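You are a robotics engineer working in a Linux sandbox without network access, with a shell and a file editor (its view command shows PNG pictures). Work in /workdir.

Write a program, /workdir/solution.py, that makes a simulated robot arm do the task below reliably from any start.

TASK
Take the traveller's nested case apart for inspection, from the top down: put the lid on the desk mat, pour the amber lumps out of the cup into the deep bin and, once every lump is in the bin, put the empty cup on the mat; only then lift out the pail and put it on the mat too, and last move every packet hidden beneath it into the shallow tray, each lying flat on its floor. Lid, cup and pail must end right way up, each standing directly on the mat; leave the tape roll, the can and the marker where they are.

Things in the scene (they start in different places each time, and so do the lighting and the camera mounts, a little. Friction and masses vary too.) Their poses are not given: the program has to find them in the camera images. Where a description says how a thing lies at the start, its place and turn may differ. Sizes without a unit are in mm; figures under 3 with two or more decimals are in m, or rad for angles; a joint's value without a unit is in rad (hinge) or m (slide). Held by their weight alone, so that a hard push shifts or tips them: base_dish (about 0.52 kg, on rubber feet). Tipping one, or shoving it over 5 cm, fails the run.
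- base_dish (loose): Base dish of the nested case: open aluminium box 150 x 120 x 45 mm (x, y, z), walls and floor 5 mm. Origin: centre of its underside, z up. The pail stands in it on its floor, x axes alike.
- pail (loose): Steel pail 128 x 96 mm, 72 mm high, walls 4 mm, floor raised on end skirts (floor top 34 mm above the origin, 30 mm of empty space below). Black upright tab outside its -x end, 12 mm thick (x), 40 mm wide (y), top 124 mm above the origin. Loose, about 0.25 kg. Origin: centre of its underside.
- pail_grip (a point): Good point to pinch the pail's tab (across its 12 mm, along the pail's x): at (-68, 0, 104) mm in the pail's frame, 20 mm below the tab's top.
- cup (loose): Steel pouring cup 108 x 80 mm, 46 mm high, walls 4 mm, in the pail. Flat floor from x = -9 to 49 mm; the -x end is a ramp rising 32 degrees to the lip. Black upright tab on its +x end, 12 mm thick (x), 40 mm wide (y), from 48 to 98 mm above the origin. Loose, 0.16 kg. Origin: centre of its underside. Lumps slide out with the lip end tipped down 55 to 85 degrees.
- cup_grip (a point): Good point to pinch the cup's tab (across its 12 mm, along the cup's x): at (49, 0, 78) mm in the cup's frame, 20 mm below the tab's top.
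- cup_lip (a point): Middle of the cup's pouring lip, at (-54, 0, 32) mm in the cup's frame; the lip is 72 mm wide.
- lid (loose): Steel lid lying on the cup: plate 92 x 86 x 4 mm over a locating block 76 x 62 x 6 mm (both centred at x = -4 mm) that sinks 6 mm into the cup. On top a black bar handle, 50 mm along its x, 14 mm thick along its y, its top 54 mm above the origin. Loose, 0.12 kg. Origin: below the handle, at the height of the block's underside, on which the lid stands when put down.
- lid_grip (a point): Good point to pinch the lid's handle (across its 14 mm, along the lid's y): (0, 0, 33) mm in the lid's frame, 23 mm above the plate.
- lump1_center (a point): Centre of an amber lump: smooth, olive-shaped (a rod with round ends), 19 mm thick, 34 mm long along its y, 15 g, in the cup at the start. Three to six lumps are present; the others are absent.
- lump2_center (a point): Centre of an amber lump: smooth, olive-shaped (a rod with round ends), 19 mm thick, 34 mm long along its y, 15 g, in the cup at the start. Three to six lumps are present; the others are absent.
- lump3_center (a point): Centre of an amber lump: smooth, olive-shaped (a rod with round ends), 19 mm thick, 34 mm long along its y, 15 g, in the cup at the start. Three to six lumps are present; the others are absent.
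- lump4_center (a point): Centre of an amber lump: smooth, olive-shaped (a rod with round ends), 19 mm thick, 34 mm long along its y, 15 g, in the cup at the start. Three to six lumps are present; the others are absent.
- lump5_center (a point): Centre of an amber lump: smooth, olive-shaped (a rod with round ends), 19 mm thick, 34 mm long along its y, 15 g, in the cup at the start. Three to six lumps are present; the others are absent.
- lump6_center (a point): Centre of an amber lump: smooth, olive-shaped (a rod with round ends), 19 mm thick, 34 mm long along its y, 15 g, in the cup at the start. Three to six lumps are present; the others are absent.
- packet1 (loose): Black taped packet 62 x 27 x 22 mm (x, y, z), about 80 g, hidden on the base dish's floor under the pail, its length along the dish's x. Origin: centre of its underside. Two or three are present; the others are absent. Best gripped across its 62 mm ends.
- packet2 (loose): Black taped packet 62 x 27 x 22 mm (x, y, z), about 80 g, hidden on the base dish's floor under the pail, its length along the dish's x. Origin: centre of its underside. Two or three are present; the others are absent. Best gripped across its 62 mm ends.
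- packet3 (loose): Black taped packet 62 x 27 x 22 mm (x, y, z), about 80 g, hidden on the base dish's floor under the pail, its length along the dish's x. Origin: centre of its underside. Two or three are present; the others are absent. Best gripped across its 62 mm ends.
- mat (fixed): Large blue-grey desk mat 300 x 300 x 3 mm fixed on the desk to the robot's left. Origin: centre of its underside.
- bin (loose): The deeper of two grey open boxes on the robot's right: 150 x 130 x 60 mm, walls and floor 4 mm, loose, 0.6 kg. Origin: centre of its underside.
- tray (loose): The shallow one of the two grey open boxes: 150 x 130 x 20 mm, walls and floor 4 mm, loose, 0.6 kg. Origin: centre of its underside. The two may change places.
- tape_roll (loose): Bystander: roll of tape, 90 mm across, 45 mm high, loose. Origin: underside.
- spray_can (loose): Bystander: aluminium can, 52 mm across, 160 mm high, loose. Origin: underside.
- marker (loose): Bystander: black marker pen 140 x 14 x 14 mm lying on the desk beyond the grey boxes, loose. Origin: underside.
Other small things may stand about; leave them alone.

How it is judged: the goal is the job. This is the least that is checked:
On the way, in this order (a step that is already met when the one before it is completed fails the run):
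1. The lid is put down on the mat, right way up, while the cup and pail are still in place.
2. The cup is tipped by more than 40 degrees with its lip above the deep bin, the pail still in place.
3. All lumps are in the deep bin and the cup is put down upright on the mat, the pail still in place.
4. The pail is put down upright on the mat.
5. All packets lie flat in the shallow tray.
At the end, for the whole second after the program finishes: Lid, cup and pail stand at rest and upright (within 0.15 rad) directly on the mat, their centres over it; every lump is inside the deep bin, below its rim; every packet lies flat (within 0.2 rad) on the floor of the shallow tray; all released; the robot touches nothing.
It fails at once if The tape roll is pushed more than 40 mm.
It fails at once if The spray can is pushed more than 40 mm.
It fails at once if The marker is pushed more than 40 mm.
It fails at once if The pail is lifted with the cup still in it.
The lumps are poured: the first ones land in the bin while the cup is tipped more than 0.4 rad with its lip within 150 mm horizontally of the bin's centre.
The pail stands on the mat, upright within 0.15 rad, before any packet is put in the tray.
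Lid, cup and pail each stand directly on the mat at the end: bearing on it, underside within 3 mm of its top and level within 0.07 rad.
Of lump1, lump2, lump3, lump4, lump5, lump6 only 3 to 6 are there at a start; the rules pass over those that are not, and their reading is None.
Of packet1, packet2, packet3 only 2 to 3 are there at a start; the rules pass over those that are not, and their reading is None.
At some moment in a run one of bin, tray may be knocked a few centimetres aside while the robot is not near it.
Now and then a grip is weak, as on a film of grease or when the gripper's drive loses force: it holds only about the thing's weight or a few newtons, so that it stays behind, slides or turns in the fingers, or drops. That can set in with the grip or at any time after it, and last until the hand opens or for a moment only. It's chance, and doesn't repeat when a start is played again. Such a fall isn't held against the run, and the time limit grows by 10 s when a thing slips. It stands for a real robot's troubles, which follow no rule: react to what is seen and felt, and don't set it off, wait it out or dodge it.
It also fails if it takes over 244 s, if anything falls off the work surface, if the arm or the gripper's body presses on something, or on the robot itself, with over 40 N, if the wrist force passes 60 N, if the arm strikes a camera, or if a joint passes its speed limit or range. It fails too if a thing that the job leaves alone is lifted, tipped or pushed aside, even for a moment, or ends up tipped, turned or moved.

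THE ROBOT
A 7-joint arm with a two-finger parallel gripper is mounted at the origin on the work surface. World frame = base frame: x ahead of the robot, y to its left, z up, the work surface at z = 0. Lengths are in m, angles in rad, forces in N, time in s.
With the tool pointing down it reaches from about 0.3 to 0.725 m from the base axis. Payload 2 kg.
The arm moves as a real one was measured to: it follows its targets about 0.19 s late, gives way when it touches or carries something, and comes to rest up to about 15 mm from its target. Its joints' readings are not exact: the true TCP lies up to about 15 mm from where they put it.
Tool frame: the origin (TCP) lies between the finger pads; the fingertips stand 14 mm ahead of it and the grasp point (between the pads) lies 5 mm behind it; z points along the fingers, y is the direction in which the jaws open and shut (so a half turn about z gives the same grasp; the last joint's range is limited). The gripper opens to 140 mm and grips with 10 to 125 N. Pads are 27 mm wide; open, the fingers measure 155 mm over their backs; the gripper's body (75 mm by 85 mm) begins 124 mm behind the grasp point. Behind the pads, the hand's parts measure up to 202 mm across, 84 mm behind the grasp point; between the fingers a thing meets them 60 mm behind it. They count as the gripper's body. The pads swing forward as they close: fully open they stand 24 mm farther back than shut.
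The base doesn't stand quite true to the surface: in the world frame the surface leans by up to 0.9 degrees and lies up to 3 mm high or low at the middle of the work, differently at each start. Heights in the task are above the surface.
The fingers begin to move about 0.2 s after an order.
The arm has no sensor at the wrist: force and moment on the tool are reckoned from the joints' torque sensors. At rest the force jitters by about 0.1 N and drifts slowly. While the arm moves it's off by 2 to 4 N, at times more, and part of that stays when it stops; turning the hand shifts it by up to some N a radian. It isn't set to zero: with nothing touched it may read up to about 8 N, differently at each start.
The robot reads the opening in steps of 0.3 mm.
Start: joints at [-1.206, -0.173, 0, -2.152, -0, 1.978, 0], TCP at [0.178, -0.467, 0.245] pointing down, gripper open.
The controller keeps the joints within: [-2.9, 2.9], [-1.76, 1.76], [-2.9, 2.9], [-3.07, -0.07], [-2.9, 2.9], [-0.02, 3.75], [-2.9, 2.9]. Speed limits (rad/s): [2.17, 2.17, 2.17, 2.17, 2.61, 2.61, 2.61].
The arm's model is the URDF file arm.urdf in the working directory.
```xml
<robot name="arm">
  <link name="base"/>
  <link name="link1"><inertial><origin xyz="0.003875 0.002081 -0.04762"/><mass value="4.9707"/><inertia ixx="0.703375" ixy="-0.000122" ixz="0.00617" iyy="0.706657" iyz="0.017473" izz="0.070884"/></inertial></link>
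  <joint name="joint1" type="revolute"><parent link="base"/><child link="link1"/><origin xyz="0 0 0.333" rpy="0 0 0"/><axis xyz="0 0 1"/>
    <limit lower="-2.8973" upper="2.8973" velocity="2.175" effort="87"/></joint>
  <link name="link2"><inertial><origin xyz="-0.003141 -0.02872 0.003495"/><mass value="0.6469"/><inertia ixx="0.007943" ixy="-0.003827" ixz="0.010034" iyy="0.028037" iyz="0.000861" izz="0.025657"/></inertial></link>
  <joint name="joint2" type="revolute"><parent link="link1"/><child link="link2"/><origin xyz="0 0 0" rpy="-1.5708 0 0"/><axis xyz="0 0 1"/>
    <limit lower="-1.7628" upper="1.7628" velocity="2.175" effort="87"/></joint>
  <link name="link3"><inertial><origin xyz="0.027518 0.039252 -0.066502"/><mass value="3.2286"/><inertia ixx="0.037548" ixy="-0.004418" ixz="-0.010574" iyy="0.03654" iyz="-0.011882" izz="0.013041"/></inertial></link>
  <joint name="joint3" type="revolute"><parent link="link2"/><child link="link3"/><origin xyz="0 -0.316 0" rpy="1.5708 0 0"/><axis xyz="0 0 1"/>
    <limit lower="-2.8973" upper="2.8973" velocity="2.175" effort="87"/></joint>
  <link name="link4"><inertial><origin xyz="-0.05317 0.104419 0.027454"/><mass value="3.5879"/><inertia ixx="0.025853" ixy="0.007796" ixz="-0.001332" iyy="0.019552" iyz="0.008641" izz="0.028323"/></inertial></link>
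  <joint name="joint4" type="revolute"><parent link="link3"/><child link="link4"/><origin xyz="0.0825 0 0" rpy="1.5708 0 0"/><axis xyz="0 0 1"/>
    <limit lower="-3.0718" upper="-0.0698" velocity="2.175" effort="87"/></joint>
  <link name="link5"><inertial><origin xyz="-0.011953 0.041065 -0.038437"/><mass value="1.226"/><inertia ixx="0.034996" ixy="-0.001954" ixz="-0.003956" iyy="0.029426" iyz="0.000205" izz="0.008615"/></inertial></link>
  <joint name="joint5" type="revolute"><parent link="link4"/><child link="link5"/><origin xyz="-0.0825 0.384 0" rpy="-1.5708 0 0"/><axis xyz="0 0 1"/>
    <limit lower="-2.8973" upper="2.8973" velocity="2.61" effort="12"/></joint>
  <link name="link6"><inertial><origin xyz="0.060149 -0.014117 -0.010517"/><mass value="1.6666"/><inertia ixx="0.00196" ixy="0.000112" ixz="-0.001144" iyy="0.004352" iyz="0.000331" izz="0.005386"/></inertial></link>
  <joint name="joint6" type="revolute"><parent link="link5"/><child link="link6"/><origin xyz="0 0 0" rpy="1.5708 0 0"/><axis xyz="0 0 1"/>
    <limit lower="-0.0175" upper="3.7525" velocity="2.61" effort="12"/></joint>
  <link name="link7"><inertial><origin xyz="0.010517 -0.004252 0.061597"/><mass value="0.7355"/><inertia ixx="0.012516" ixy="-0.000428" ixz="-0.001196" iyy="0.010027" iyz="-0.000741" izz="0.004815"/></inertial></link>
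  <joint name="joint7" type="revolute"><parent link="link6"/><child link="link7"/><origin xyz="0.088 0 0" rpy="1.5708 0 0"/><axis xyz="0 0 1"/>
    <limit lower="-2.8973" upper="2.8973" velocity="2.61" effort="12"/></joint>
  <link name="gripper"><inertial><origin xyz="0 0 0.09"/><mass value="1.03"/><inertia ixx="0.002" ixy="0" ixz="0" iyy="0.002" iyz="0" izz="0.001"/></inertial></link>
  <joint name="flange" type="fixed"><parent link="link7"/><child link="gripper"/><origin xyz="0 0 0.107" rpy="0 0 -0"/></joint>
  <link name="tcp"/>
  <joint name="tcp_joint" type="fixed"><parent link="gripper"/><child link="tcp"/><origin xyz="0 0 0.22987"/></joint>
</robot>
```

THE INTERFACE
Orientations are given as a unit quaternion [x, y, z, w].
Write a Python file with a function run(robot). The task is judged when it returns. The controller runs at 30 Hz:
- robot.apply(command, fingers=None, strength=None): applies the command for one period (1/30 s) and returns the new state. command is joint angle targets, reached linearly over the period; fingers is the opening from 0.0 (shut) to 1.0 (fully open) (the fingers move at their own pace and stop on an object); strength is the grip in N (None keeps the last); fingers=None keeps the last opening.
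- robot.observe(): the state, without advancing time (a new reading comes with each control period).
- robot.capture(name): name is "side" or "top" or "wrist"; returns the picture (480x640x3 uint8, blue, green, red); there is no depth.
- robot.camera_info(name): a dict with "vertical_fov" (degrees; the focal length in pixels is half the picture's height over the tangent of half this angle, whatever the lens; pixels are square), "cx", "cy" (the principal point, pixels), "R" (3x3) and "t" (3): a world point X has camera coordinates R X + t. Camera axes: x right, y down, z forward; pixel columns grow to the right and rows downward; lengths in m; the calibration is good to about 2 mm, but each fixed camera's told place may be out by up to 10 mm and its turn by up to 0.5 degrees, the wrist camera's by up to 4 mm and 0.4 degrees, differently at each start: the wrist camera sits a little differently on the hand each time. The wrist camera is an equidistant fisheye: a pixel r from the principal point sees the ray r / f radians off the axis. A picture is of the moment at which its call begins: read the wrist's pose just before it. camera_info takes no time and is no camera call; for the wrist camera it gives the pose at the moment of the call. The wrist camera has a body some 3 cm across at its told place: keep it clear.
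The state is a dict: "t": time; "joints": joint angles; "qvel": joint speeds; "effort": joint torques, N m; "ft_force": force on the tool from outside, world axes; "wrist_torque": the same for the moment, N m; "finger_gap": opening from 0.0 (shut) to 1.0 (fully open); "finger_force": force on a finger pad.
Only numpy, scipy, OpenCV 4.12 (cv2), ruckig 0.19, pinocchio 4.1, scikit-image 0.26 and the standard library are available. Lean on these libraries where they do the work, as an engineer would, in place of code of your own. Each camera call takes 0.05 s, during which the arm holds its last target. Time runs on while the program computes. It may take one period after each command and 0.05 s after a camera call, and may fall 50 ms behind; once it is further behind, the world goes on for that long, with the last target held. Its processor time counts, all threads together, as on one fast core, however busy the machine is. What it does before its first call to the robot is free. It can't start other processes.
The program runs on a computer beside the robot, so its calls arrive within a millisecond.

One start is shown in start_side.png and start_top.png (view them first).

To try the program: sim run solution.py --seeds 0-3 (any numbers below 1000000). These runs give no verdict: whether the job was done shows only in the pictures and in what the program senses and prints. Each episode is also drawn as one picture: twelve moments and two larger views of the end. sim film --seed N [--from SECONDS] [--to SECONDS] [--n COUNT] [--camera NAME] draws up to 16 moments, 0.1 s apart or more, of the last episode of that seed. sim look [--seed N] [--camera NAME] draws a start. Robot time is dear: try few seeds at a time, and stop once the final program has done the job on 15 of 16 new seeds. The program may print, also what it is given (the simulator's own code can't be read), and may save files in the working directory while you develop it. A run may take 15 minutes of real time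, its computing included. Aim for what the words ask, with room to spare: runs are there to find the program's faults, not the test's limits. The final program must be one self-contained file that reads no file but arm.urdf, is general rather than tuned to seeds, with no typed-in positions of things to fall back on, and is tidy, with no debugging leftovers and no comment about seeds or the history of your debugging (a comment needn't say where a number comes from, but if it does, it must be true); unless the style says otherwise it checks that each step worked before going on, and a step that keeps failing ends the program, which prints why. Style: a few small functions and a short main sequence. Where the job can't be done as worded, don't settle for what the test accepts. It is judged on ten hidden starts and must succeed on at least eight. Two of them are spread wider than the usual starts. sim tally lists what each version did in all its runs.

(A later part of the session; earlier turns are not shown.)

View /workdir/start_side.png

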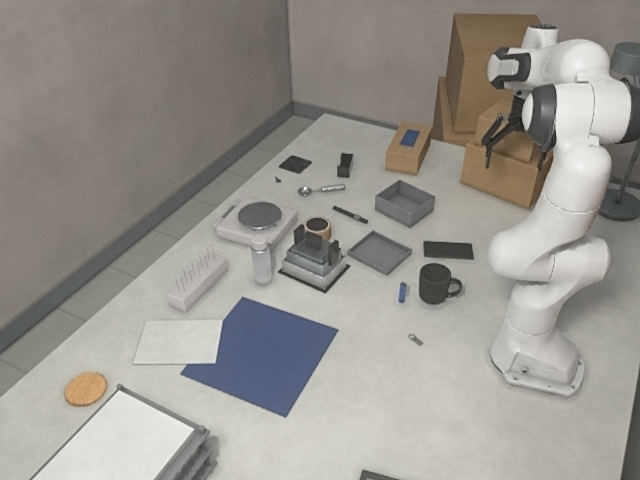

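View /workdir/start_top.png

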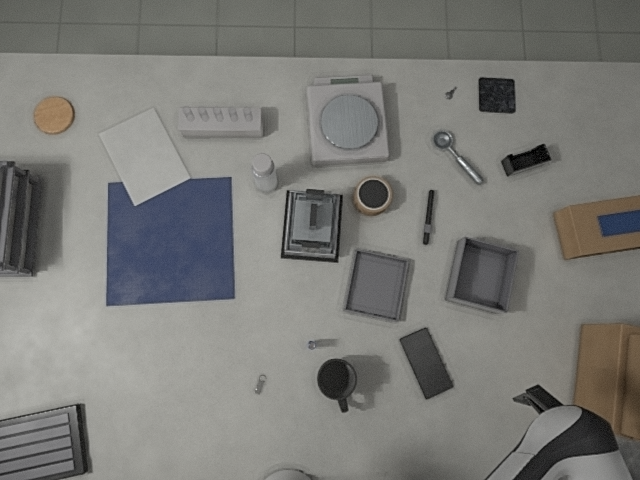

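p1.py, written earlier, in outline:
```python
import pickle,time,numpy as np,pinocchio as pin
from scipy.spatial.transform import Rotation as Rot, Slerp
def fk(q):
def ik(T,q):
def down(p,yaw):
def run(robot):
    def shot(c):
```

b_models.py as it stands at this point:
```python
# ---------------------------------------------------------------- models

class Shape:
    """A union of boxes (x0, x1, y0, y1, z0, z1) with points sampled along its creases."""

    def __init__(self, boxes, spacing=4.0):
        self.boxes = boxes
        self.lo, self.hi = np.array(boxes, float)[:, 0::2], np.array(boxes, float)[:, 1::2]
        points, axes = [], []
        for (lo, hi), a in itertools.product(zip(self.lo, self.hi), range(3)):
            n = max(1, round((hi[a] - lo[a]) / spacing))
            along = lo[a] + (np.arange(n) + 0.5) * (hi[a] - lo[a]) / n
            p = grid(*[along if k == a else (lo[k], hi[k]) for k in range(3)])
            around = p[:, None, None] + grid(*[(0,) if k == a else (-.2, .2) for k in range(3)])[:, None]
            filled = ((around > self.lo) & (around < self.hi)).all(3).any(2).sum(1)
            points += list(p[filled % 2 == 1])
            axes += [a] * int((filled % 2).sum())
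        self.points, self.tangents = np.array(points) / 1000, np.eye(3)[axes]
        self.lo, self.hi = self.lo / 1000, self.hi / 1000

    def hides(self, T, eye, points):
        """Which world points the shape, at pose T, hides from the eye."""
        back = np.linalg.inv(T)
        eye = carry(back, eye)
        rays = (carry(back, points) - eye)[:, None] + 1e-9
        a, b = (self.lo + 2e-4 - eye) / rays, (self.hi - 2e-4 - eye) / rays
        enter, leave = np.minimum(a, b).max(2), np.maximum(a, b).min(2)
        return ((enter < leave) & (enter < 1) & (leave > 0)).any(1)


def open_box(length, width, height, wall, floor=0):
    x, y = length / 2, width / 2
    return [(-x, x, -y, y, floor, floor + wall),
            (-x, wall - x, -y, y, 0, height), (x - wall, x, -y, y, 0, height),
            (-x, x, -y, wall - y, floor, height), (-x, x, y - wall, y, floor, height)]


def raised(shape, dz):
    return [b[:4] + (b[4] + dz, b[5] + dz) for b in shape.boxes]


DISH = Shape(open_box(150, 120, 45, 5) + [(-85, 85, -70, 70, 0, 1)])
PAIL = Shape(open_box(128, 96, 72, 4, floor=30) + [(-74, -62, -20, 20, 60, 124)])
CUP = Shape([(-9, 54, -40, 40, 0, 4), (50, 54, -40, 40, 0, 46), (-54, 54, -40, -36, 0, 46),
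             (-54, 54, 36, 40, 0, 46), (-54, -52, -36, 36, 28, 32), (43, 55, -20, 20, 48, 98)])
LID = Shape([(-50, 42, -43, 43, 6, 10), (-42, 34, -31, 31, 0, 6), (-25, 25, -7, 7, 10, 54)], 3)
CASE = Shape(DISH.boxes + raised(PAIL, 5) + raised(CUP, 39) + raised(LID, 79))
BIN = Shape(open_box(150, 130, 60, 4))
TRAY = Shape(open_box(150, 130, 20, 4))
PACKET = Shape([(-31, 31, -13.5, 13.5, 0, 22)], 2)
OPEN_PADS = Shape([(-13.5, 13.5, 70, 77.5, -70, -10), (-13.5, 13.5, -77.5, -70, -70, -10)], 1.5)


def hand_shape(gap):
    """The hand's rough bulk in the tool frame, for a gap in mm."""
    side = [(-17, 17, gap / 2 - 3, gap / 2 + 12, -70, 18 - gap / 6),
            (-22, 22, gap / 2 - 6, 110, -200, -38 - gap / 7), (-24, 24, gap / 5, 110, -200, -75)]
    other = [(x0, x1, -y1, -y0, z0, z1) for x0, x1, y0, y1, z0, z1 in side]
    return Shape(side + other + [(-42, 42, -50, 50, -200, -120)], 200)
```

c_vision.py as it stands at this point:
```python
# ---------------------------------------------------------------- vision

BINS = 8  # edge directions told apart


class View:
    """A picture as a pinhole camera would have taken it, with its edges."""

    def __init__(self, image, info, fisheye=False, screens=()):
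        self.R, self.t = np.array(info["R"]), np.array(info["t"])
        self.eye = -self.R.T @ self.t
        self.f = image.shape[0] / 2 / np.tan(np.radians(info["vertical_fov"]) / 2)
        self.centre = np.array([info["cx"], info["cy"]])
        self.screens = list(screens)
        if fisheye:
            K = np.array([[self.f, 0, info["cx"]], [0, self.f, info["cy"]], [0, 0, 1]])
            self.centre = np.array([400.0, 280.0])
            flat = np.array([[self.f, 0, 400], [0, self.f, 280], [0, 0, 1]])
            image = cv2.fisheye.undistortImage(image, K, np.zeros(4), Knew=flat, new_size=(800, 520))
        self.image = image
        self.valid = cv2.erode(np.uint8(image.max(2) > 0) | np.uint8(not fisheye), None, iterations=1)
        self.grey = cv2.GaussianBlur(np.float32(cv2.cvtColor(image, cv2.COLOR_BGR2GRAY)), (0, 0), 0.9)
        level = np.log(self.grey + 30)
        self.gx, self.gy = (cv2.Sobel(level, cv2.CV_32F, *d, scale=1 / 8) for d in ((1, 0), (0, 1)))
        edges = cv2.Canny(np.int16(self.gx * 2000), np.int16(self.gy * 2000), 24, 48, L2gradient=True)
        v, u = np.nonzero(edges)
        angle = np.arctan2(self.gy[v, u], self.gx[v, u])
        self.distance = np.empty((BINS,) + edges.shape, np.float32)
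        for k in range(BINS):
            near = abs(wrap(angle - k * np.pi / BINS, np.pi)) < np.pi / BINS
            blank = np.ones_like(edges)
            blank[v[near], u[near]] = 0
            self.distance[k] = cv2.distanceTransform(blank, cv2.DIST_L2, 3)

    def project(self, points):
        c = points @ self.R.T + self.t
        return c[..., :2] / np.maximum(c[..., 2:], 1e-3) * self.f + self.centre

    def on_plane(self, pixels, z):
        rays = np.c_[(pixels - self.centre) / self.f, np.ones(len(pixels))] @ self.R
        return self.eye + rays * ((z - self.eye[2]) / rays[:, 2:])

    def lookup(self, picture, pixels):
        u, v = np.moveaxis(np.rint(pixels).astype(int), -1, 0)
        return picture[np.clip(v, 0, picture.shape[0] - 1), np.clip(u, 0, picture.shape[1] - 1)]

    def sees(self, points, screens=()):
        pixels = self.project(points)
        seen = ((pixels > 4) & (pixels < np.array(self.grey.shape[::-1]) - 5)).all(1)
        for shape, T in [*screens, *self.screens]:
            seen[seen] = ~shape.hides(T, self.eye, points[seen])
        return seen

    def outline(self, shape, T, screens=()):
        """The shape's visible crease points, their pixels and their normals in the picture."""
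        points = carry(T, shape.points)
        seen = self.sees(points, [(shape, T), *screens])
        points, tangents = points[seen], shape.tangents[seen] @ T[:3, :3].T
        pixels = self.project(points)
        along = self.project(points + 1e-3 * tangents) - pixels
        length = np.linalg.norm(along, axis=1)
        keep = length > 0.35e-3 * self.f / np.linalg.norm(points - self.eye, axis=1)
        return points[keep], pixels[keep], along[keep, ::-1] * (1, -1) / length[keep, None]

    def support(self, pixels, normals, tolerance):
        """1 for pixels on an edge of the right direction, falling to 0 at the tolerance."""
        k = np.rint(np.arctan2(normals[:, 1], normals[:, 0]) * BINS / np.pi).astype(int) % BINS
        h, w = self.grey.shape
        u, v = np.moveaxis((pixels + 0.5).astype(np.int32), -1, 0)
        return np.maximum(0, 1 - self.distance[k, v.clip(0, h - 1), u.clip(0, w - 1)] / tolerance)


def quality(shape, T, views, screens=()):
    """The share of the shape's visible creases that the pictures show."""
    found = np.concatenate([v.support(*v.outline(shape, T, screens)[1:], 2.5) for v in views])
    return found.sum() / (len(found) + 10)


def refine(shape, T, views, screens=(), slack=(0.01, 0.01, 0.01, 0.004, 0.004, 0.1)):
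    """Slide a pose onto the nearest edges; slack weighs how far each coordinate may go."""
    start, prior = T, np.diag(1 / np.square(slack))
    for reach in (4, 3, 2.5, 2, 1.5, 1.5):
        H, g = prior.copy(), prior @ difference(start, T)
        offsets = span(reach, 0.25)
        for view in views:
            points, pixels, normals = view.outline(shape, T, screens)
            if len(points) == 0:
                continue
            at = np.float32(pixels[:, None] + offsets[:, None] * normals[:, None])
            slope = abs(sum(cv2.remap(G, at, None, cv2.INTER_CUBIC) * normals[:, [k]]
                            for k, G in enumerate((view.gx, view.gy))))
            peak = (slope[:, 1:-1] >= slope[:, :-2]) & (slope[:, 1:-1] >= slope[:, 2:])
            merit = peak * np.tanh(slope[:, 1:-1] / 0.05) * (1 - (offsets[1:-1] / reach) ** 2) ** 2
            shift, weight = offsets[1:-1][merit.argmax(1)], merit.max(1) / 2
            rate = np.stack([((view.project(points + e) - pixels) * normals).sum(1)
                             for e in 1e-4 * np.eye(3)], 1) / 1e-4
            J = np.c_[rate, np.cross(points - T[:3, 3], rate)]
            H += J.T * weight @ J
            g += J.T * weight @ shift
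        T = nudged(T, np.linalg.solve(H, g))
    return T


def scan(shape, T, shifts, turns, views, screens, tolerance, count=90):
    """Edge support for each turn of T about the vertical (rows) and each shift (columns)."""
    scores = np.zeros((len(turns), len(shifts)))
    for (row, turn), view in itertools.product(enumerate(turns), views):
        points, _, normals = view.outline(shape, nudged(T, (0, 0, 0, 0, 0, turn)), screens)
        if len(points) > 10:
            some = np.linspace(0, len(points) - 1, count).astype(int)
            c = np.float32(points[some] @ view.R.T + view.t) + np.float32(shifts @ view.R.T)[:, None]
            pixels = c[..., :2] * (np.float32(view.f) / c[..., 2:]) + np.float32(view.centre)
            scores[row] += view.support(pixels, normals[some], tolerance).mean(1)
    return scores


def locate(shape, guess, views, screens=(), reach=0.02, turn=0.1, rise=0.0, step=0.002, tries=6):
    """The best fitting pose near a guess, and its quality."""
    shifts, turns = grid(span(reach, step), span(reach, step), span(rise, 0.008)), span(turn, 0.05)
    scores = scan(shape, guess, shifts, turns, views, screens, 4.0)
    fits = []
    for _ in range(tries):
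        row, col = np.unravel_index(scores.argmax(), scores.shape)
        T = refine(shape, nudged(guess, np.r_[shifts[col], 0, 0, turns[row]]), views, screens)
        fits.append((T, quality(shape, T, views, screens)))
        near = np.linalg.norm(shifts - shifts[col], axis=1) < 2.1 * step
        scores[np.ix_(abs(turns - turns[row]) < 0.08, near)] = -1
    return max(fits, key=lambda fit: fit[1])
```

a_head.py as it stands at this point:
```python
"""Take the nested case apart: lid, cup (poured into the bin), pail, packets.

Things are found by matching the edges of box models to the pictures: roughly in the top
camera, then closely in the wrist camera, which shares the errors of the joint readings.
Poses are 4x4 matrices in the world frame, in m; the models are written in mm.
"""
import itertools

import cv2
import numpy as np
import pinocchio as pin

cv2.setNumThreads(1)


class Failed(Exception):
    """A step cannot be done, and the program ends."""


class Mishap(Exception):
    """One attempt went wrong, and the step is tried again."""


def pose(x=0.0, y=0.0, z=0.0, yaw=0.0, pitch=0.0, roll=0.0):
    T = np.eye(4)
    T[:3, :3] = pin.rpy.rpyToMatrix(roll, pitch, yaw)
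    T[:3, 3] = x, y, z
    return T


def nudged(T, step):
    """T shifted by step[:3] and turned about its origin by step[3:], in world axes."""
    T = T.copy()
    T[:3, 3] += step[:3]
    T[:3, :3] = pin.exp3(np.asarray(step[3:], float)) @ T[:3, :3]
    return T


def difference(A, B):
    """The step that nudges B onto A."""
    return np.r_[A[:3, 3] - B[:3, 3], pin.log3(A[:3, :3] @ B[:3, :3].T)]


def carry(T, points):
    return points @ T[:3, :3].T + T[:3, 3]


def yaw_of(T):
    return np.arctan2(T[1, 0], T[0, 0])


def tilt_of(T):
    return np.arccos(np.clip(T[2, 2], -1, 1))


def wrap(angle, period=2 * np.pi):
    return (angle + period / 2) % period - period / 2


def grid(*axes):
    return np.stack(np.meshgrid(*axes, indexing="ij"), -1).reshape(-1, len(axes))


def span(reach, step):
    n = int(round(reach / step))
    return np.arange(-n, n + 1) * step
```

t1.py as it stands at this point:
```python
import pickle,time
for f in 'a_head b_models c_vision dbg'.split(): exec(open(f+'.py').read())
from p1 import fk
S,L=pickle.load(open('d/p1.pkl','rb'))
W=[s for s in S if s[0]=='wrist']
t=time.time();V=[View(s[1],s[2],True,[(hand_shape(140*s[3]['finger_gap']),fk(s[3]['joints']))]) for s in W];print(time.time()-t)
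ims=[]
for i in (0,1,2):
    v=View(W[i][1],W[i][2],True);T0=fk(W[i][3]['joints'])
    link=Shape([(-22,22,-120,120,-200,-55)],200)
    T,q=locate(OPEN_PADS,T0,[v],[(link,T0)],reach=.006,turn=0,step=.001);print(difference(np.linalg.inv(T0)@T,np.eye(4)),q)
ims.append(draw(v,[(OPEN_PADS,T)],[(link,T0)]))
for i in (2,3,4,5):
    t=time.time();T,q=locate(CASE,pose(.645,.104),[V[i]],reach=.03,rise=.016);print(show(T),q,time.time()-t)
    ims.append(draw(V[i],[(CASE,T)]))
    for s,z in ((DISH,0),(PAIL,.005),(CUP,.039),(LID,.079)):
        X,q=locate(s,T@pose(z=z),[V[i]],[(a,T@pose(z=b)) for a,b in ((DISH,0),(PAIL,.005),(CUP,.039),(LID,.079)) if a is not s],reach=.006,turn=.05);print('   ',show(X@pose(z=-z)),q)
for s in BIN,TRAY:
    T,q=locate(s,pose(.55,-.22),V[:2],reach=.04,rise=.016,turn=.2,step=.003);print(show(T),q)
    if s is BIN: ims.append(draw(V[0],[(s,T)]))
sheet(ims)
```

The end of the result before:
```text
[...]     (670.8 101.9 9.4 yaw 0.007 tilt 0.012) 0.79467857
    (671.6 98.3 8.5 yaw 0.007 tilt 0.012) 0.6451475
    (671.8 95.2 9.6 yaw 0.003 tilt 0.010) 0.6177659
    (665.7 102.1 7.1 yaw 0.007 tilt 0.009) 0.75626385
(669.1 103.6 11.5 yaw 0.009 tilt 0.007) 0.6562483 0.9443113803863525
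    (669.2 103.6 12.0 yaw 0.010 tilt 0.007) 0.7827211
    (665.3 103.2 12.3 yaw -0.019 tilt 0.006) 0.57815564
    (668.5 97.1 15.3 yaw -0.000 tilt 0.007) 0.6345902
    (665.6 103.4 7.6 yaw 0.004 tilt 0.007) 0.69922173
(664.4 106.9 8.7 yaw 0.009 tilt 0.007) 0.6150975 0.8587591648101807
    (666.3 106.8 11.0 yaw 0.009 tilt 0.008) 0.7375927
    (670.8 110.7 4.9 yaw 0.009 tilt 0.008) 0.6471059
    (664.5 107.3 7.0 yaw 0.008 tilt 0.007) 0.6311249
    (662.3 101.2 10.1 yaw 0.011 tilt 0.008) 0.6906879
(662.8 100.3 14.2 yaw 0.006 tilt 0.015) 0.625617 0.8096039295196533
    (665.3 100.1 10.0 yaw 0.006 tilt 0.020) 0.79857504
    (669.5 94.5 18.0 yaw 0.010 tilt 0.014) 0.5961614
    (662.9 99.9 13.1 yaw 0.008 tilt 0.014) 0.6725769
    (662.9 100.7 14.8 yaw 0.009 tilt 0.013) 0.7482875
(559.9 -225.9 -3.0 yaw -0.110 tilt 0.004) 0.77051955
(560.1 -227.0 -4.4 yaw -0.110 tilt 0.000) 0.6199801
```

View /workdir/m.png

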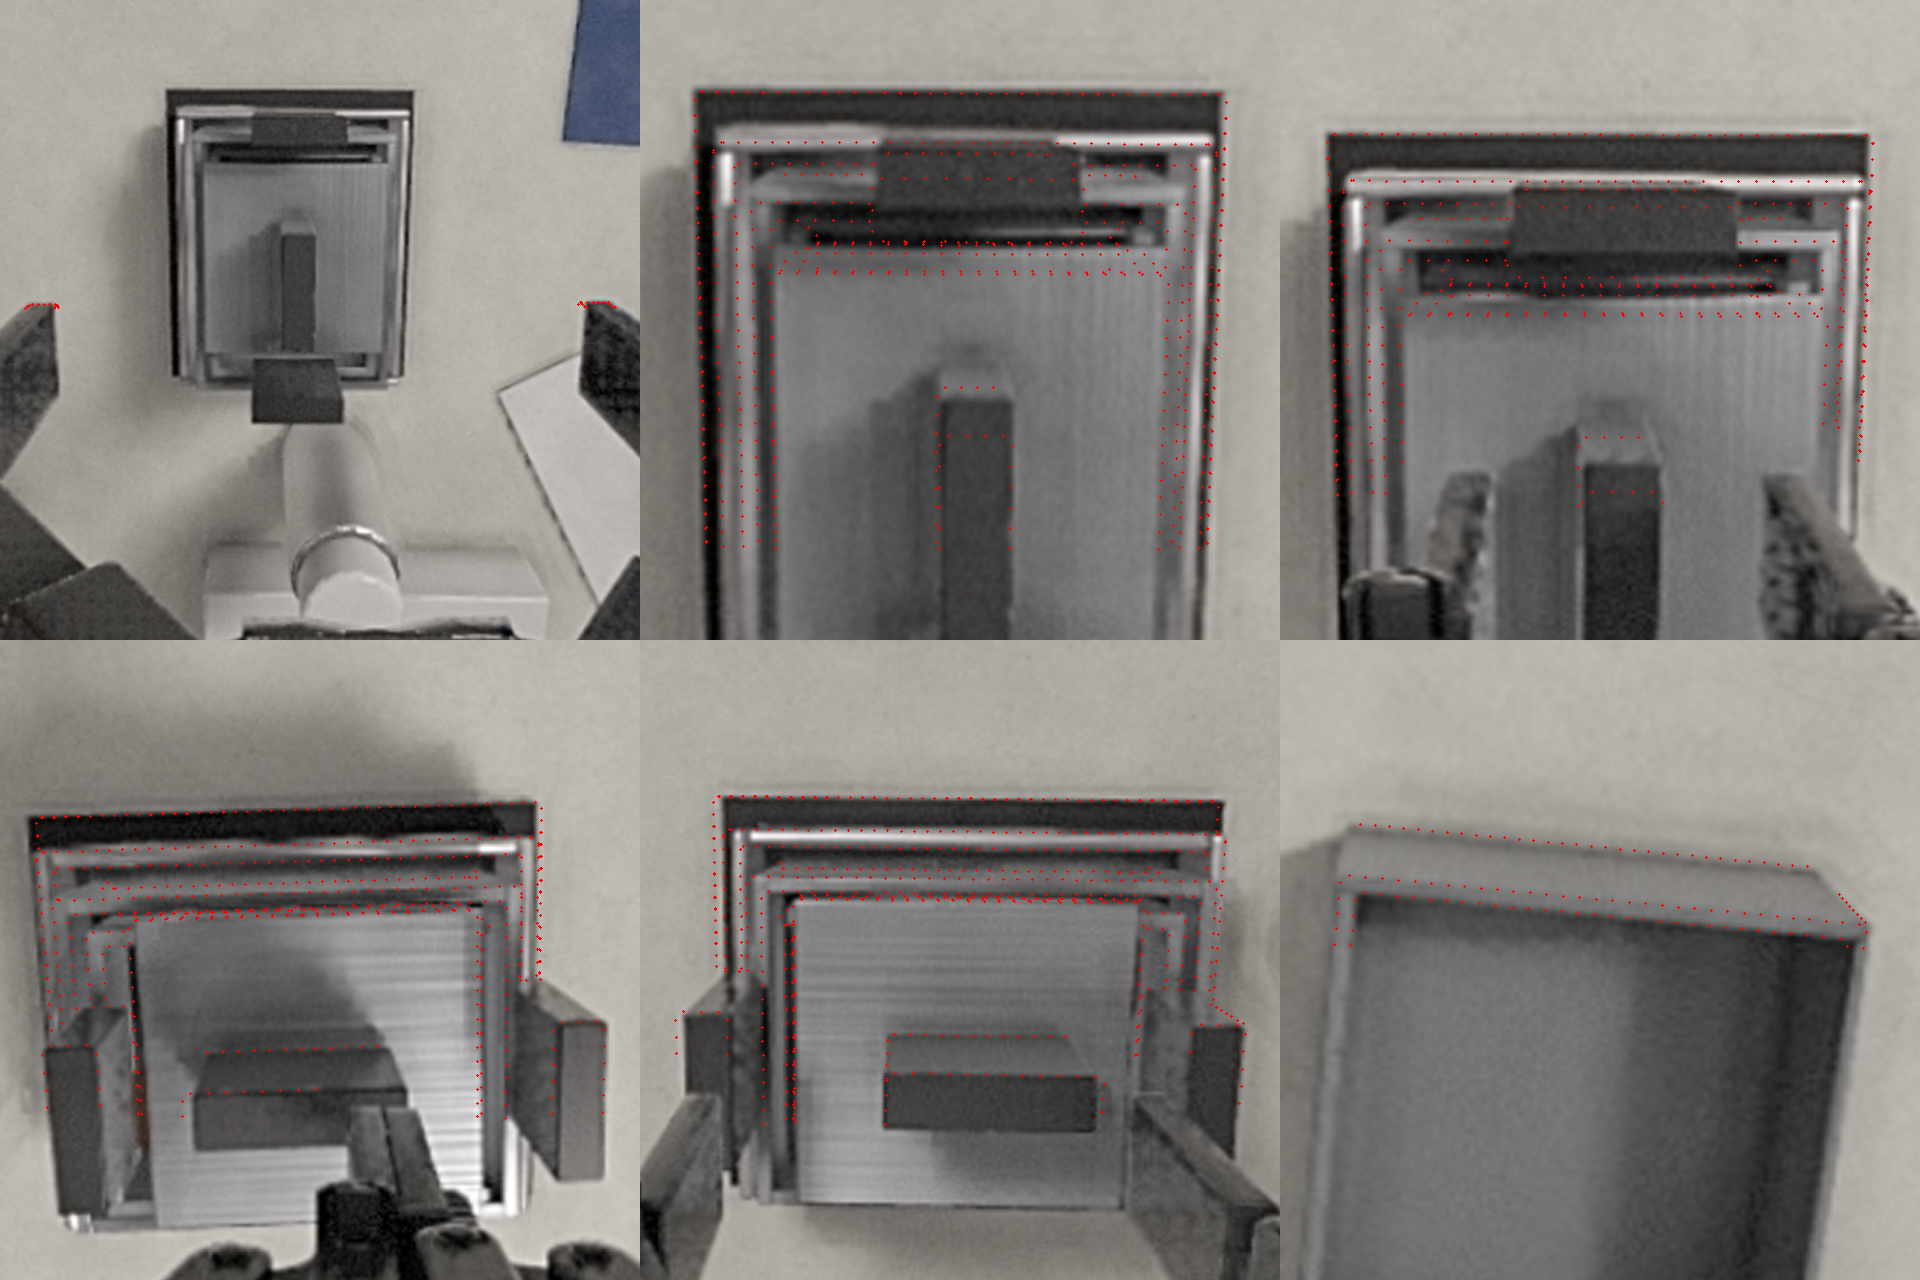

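```bash
cd /workdir; python - <<'E'
import re
s=open('b_models.py').read()
s=s[:s.index('def hand_shape')].rstrip()+'''

# Where the hand covers the wrist picture (pixels): fully open, and at any other opening.
OPEN_HAND = [(0, 480), (55, 410), (88, 312), (135, 288), (203, 258), (225, 258), (225, 318),
             (208, 348), (252, 378), (300, 397), (425, 397), (463, 368), (478, 348), (445, 312),
             (445, 258), (470, 258), (540, 298), (588, 305), (640, 400), (640, 480)]
ANY_HAND = [(0, 480), (88, 312), (203, 248), (470, 248), (588, 305), (640, 400), (640, 480)]


'''
s=s.replace("[(-13.5, 13.5, 70, 77.5, -70, -10), (-13.5, 13.5, -77.5, -70, -70, -10)], 1.5","[(-13.5, 13.5, 70, 77.5, -70, -10), (-13.5, 13.5, -77.5, -70, -70, -10)], 1.5")
open('b_models.py','w').write(s)
s=open('c_vision.py').read()
a=s.index('    def __init__'); b=s.index('        self.grey =')
s=s[:a]+'''    def __init__(self, image, info, hand=None):
        """hand is None for a fixed camera, else the hand's outline in the wrist picture."""
        self.R, self.t = np.array(info["R"]), np.array(info["t"])
        self.eye = -self.R.T @ self.t
        self.f = image.shape[0] / 2 / np.tan(np.radians(info["vertical_fov"]) / 2)
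        self.centre = np.array([info["cx"], info["cy"]])
        self.clear = np.zeros(image.shape[:2], np.uint8)
        self.clear[4:-4, 4:-4] = 1
        if hand is not None:
            cv2.fillPoly(self.clear, [np.array(hand, np.int32)], 0)
            maps = fisheye_maps(self.f, *self.centre)
            image = cv2.remap(image, *maps, cv2.INTER_LINEAR, borderMode=cv2.BORDER_REPLICATE)
            self.clear = cv2.remap(self.clear, *maps, cv2.INTER_NEAREST)
            self.clear[[0, -1]] = self.clear[:, [0, -1]] = 0
            self.centre = np.array(FLAT_CENTRE, float)
        self.image = image
'''+s[b:]
s=s.replace('''BINS = 8  # edge directions told apart
''','''BINS = 8  # edge directions told apart
FLAT_SIZE, FLAT_CENTRE = (760, 490), (380, 280)  # the wrist picture once it is straightened


@functools.cache
def fisheye_maps(f, cx, cy):
    lens, flat = (np.array([[f, 0, u], [0, f, v], [0, 0, 1]]) for u, v in ((cx, cy), FLAT_CENTRE))
    return cv2.fisheye.initUndistortRectifyMap(lens, np.zeros(4), np.eye(3), flat, FLAT_SIZE, cv2.CV_32FC1)
''')
s=s.replace('''        pixels = self.project(points)
        seen = ((pixels > 4) & (pixels < np.array(self.grey.shape[::-1]) - 5)).all(1)
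        for shape, T in [*screens, *self.screens]:''','''        seen = self.lookup(self.clear, self.project(points)) > 0
        for shape, T in screens:''')
open('c_vision.py','w').write(s)
s=open('a_head.py').read().replace('import itertools','import functools\nimport itertools');open('a_head.py','w').write(s)
E
cat > t1.py <<'E'
import pickle,time
for f in 'a_head b_models c_vision dbg'.split(): exec(open(f+'.py').read())
from p1 import fk
S,L=pickle.load(open('d/p1.pkl','rb'))
W=[s for s in S if s[0]=='wrist']
ims=[]
LINK=[(0,480),(0,296),(185,296),(185,345),(485,345),(485,296),(640,296),(640,480)]
for i in (0,1,2):
    t=time.time();v=View(W[i][1],W[i][2],LINK);T0=fk(W[i][3]['joints']);print(time.time()-t)
    T,q=locate(OPEN_PADS,T0,[v],reach=.006,turn=0,step=.001);print(difference(np.linalg.inv(T0)@T,np.eye(4)),q)
    for k in 0,1:
        sh=Shape([OPEN_PADS.boxes[k]],1.5);im=draw(v,[(sh,T)]); ims.append(im)
off=np.linalg.inv(T0)@T
def corr(s):
    H=fk(s[3]['joints']);X=H@off@np.linalg.inv(H);i=dict(s[2]);i['t']=i['t']+i['R']@X[:3,3];i['R']=i['R']@X[:3,:3];return i
V=[View(s[1],corr(s),OPEN_HAND if k<3 else [(0,480),(0,290),(640,290),(640,480)]) for k,s in enumerate(W)]
for I in ((2,),(3,),(4,),(5,),(2,3,4,5)):
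    vs=[V[i] for i in I]
    t=time.time();T,q=locate(CASE,pose(.665,.104),vs,reach=.014,rise=.016);print(show(T),q,time.time()-t)
    it=[]
    for s,z in ((DISH,0),(PAIL,.005),(CUP,.039),(LID,.079)):
        X,q=locate(s,T@pose(z=z),vs,[(a,T@pose(z=b)) for a,b in ((DISH,0),(PAIL,.005),(CUP,.039),(LID,.079)) if a is not s],reach=.006,turn=.05);print('   ',show(X@pose(z=-z)),q);it.append((s,X))
for i in (2,4,5): ims.append(draw(V[i],it))
for s in BIN,TRAY:
    T,q=locate(s,pose(.55,-.22),V[:2],reach=.04,rise=.016,turn=.2,step=.003);print(show(T),q)
sheet(ims[:3]+ims[6:])
E
python t1.py
```

View /workdir/m.png

```text
0.11815786361694336
[ 0.0007 -0.0002 -0.0035 -0.0007  0.0013 -0.0033] 0.5203602
0.09746599197387695
[ 0.0046 -0.0012 -0.0015  0.0002  0.0006  0.0016] 0.5006954
0.07073521614074707
[ 0.0039 -0.0004 -0.0034 -0.0014 -0.0007 -0.0024] 0.5502613
(664.8 101.8 6.2 yaw 0.003 tilt 0.015) 0.6724741 0.6161689758300781
    (666.9 101.7 6.6 yaw 0.005 tilt 0.017) 0.76874804
    (665.4 102.0 6.9 yaw 0.006 tilt 0.021) 0.62500846
    (664.5 101.7 7.3 yaw 0.004 tilt 0.015) 0.5910277
    (664.2 101.8 4.7 yaw 0.004 tilt 0.016) 0.77818733
(664.6 102.2 1.6 yaw 0.004 tilt 0.021) 0.65650326 0.38685059547424316
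    (665.3 102.2 2.4 yaw 0.007 tilt 0.025) 0.7553905
    (664.6 102.6 2.9 yaw 0.005 tilt 0.024) 0.57110417
    (667.3 98.6 -1.0 yaw -0.004 tilt 0.021) 0.6390549
    (663.3 102.4 4.2 yaw -0.010 tilt 0.021) 0.70476484
(664.9 103.1 5.6 yaw 0.005 tilt 0.010) 0.6154233 0.6621341705322266
    (664.9 103.1 4.1 yaw 0.006 tilt 0.013) 0.73303676
    (665.4 99.8 7.5 yaw 0.001 tilt 0.012) 0.6200061
    (664.7 103.4 4.1 yaw 0.009 tilt 0.009) 0.6259149
    (662.7 102.4 7.2 yaw -0.006 tilt 0.010) 0.65963167
(664.8 103.9 7.0 yaw 0.003 tilt 0.014) 0.58986616 0.5257174968719482
    (665.0 103.8 6.3 yaw 0.004 tilt 0.019) 0.78306717
    (664.3 107.1 6.2 yaw 0.006 tilt 0.014) 0.60621053
    (662.9 105.5 9.7 yaw 0.003 tilt 0.013) 0.60427916
    (662.7 104.5 7.9 yaw 0.007 tilt 0.013) 0.7564994
(665.4 102.9 7.9 yaw 0.003 tilt 0.013) 0.5658461 2.325037717819214
    (665.8 103.1 9.9 yaw 0.005 tilt 0.018) 0.6589164
    (665.2 99.2 8.1 yaw -0.001 tilt 0.012) 0.57794386
    (663.2 103.0 9.3 yaw 0.009 tilt 0.012) 0.59778565
    (663.0 102.7 7.4 yaw -0.002 tilt 0.013) 0.62028426
(554.4 -226.7 3.5 yaw -0.114 tilt 0.008) 0.6479482
(557.1 -226.9 -12.3 yaw -0.113 tilt 0.002) 0.5885206
```

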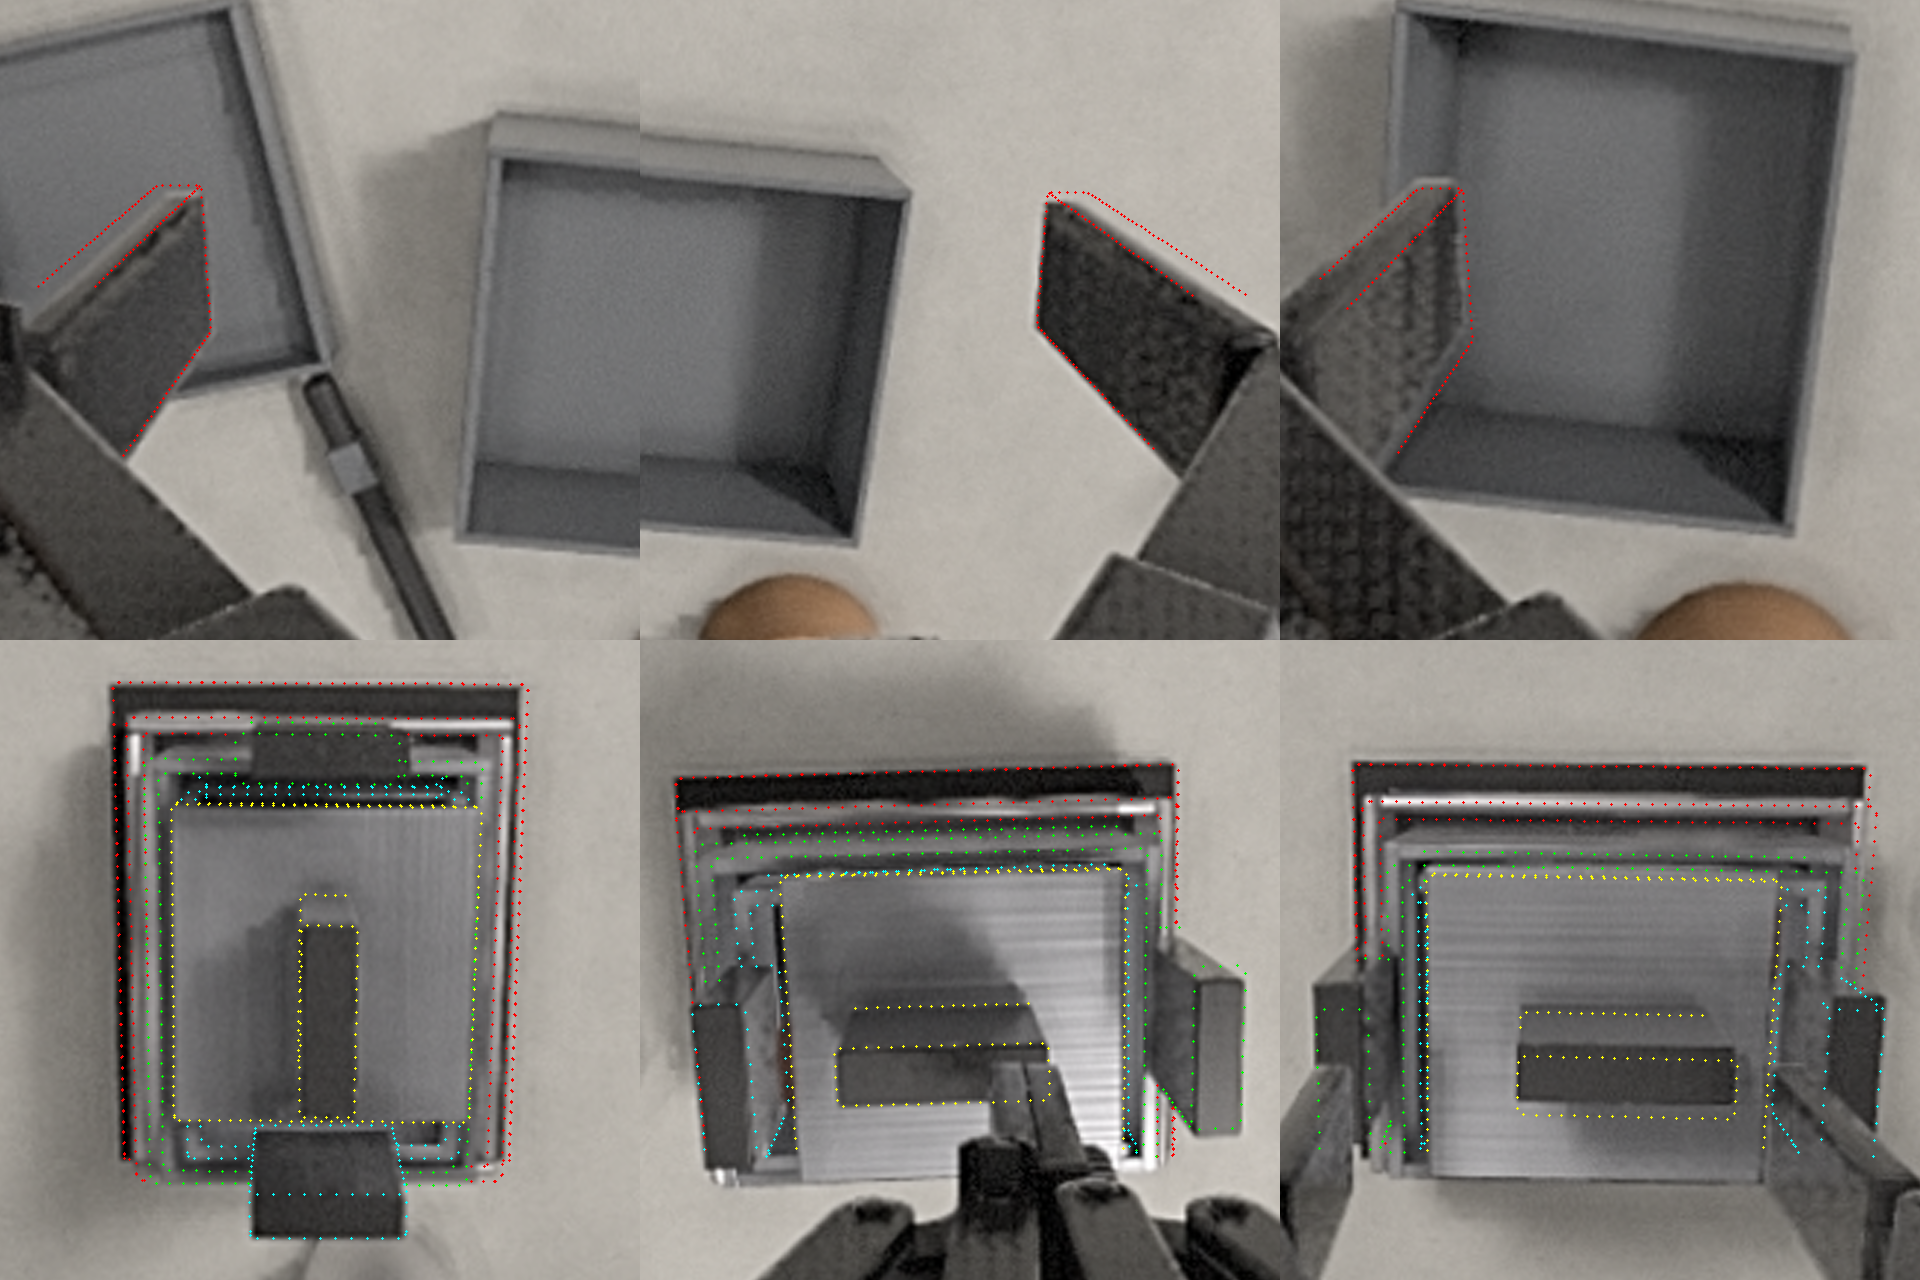

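```bash
cd /workdir; cat > t2.py <<'E'
import pickle,time,glob
for f in 'a_head b_models c_vision dbg'.split(): exec(open(f+'.py').read())
from p1 import fk
S,L=pickle.load(open('d/p1.pkl','rb'))
W=[s for s in S if s[0]=='wrist']
LINK=[(0,480),(0,296),(185,296),(185,345),(485,345),(485,296),(640,296),(640,480)]
def tv(im,i,q):
    H=fk(q);i=dict(i);i['t']=i['t']+i['R']@H[:3,3];i['R']=i['R']@H[:3,:3];return View(im,i,LINK)
vs=[tv(s[1],s[2],s[3]['joints']) for s in W[:3]]
D=[pickle.load(open(p,'rb')) for p in sorted(glob.glob('d/start*'))]
v2=[tv(*d['wrist'],d['s']['joints']) for d in D]
for vv in (vs,v2[:1],v2[1:]):
  for w in (11,11.5,12,12.5,13,13.5):
    sh=Shape([(-w,w,70,77.5,-70,-10),(-w,w,-77.5,-70,-70,-10)],1.5)
    T,q=locate(sh,np.eye(4),vv,reach=.005,turn=0,step=.001,tries=3);print(w,difference(T,np.eye(4)),q)
    if w==12.5: 
        globals().setdefault('ims',[]).extend(draw(vv[0],[(Shape([b],1.5),T)],r=50) for b in sh.boxes)
sheet(ims)
E
python t2.py
```

View /workdir/m.png

```text
11 [ 0.0034  0.0006 -0.0004 -0.0059 -0.0013 -0.0122] 0.5134756
11.5 [ 0.0026 -0.0004 -0.0036 -0.0034 -0.0045 -0.0026] 0.61699224
12 [ 0.0023 -0.0005 -0.0036 -0.0068 -0.0027  0.0014] 0.6418185
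12.5 [ 0.0023 -0.0004 -0.0035 -0.0003 -0.0039 -0.0052] 0.59726954
13 [ 0.0027 -0.0004 -0.0035 -0.0023 -0.0013 -0.0076] 0.512401
13.5 [ 0.004   0.0006 -0.0003 -0.0022  0.0021 -0.0074] 0.42219076
11 [ 0.0036 -0.0003 -0.0035 -0.0003 -0.0001 -0.0073] 0.5390168
11.5 [ 0.0031 -0.0003 -0.0034 -0.0016 -0.0006 -0.0068] 0.6614458
12 [ 0.0024 -0.0012 -0.0012 -0.001  -0.0012  0.0066] 0.6686325
12.5 [ 0.0023 -0.0002 -0.0035 -0.0001  0.0016 -0.0085] 0.73900115
13 [ 0.0023 -0.0003 -0.0036 -0.0001 -0.0001 -0.0054] 0.653847
13.5 [ 0.0033 -0.0003 -0.0035  0.0007  0.0018 -0.011 ] 0.5264036
11 [ 0.0031  0.0032 -0.003   0.0004  0.     -0.0032] 0.52122086
11.5 [ 0.0013  0.0032 -0.0029  0.0002 -0.0002 -0.0024] 0.6128928
12 [ 0.0019  0.0032 -0.003   0.0005 -0.0006 -0.0024] 0.748839
12.5 [ 0.0017  0.0032 -0.0028 -0.     -0.0007 -0.0009] 0.76765186
13 [ 0.0015  0.0032 -0.0031 -0.0005  0.0004 -0.0033] 0.6801358
13.5 [ 0.0024  0.0032 -0.0029  0.0003  0.0009 -0.0017] 0.5911432
```

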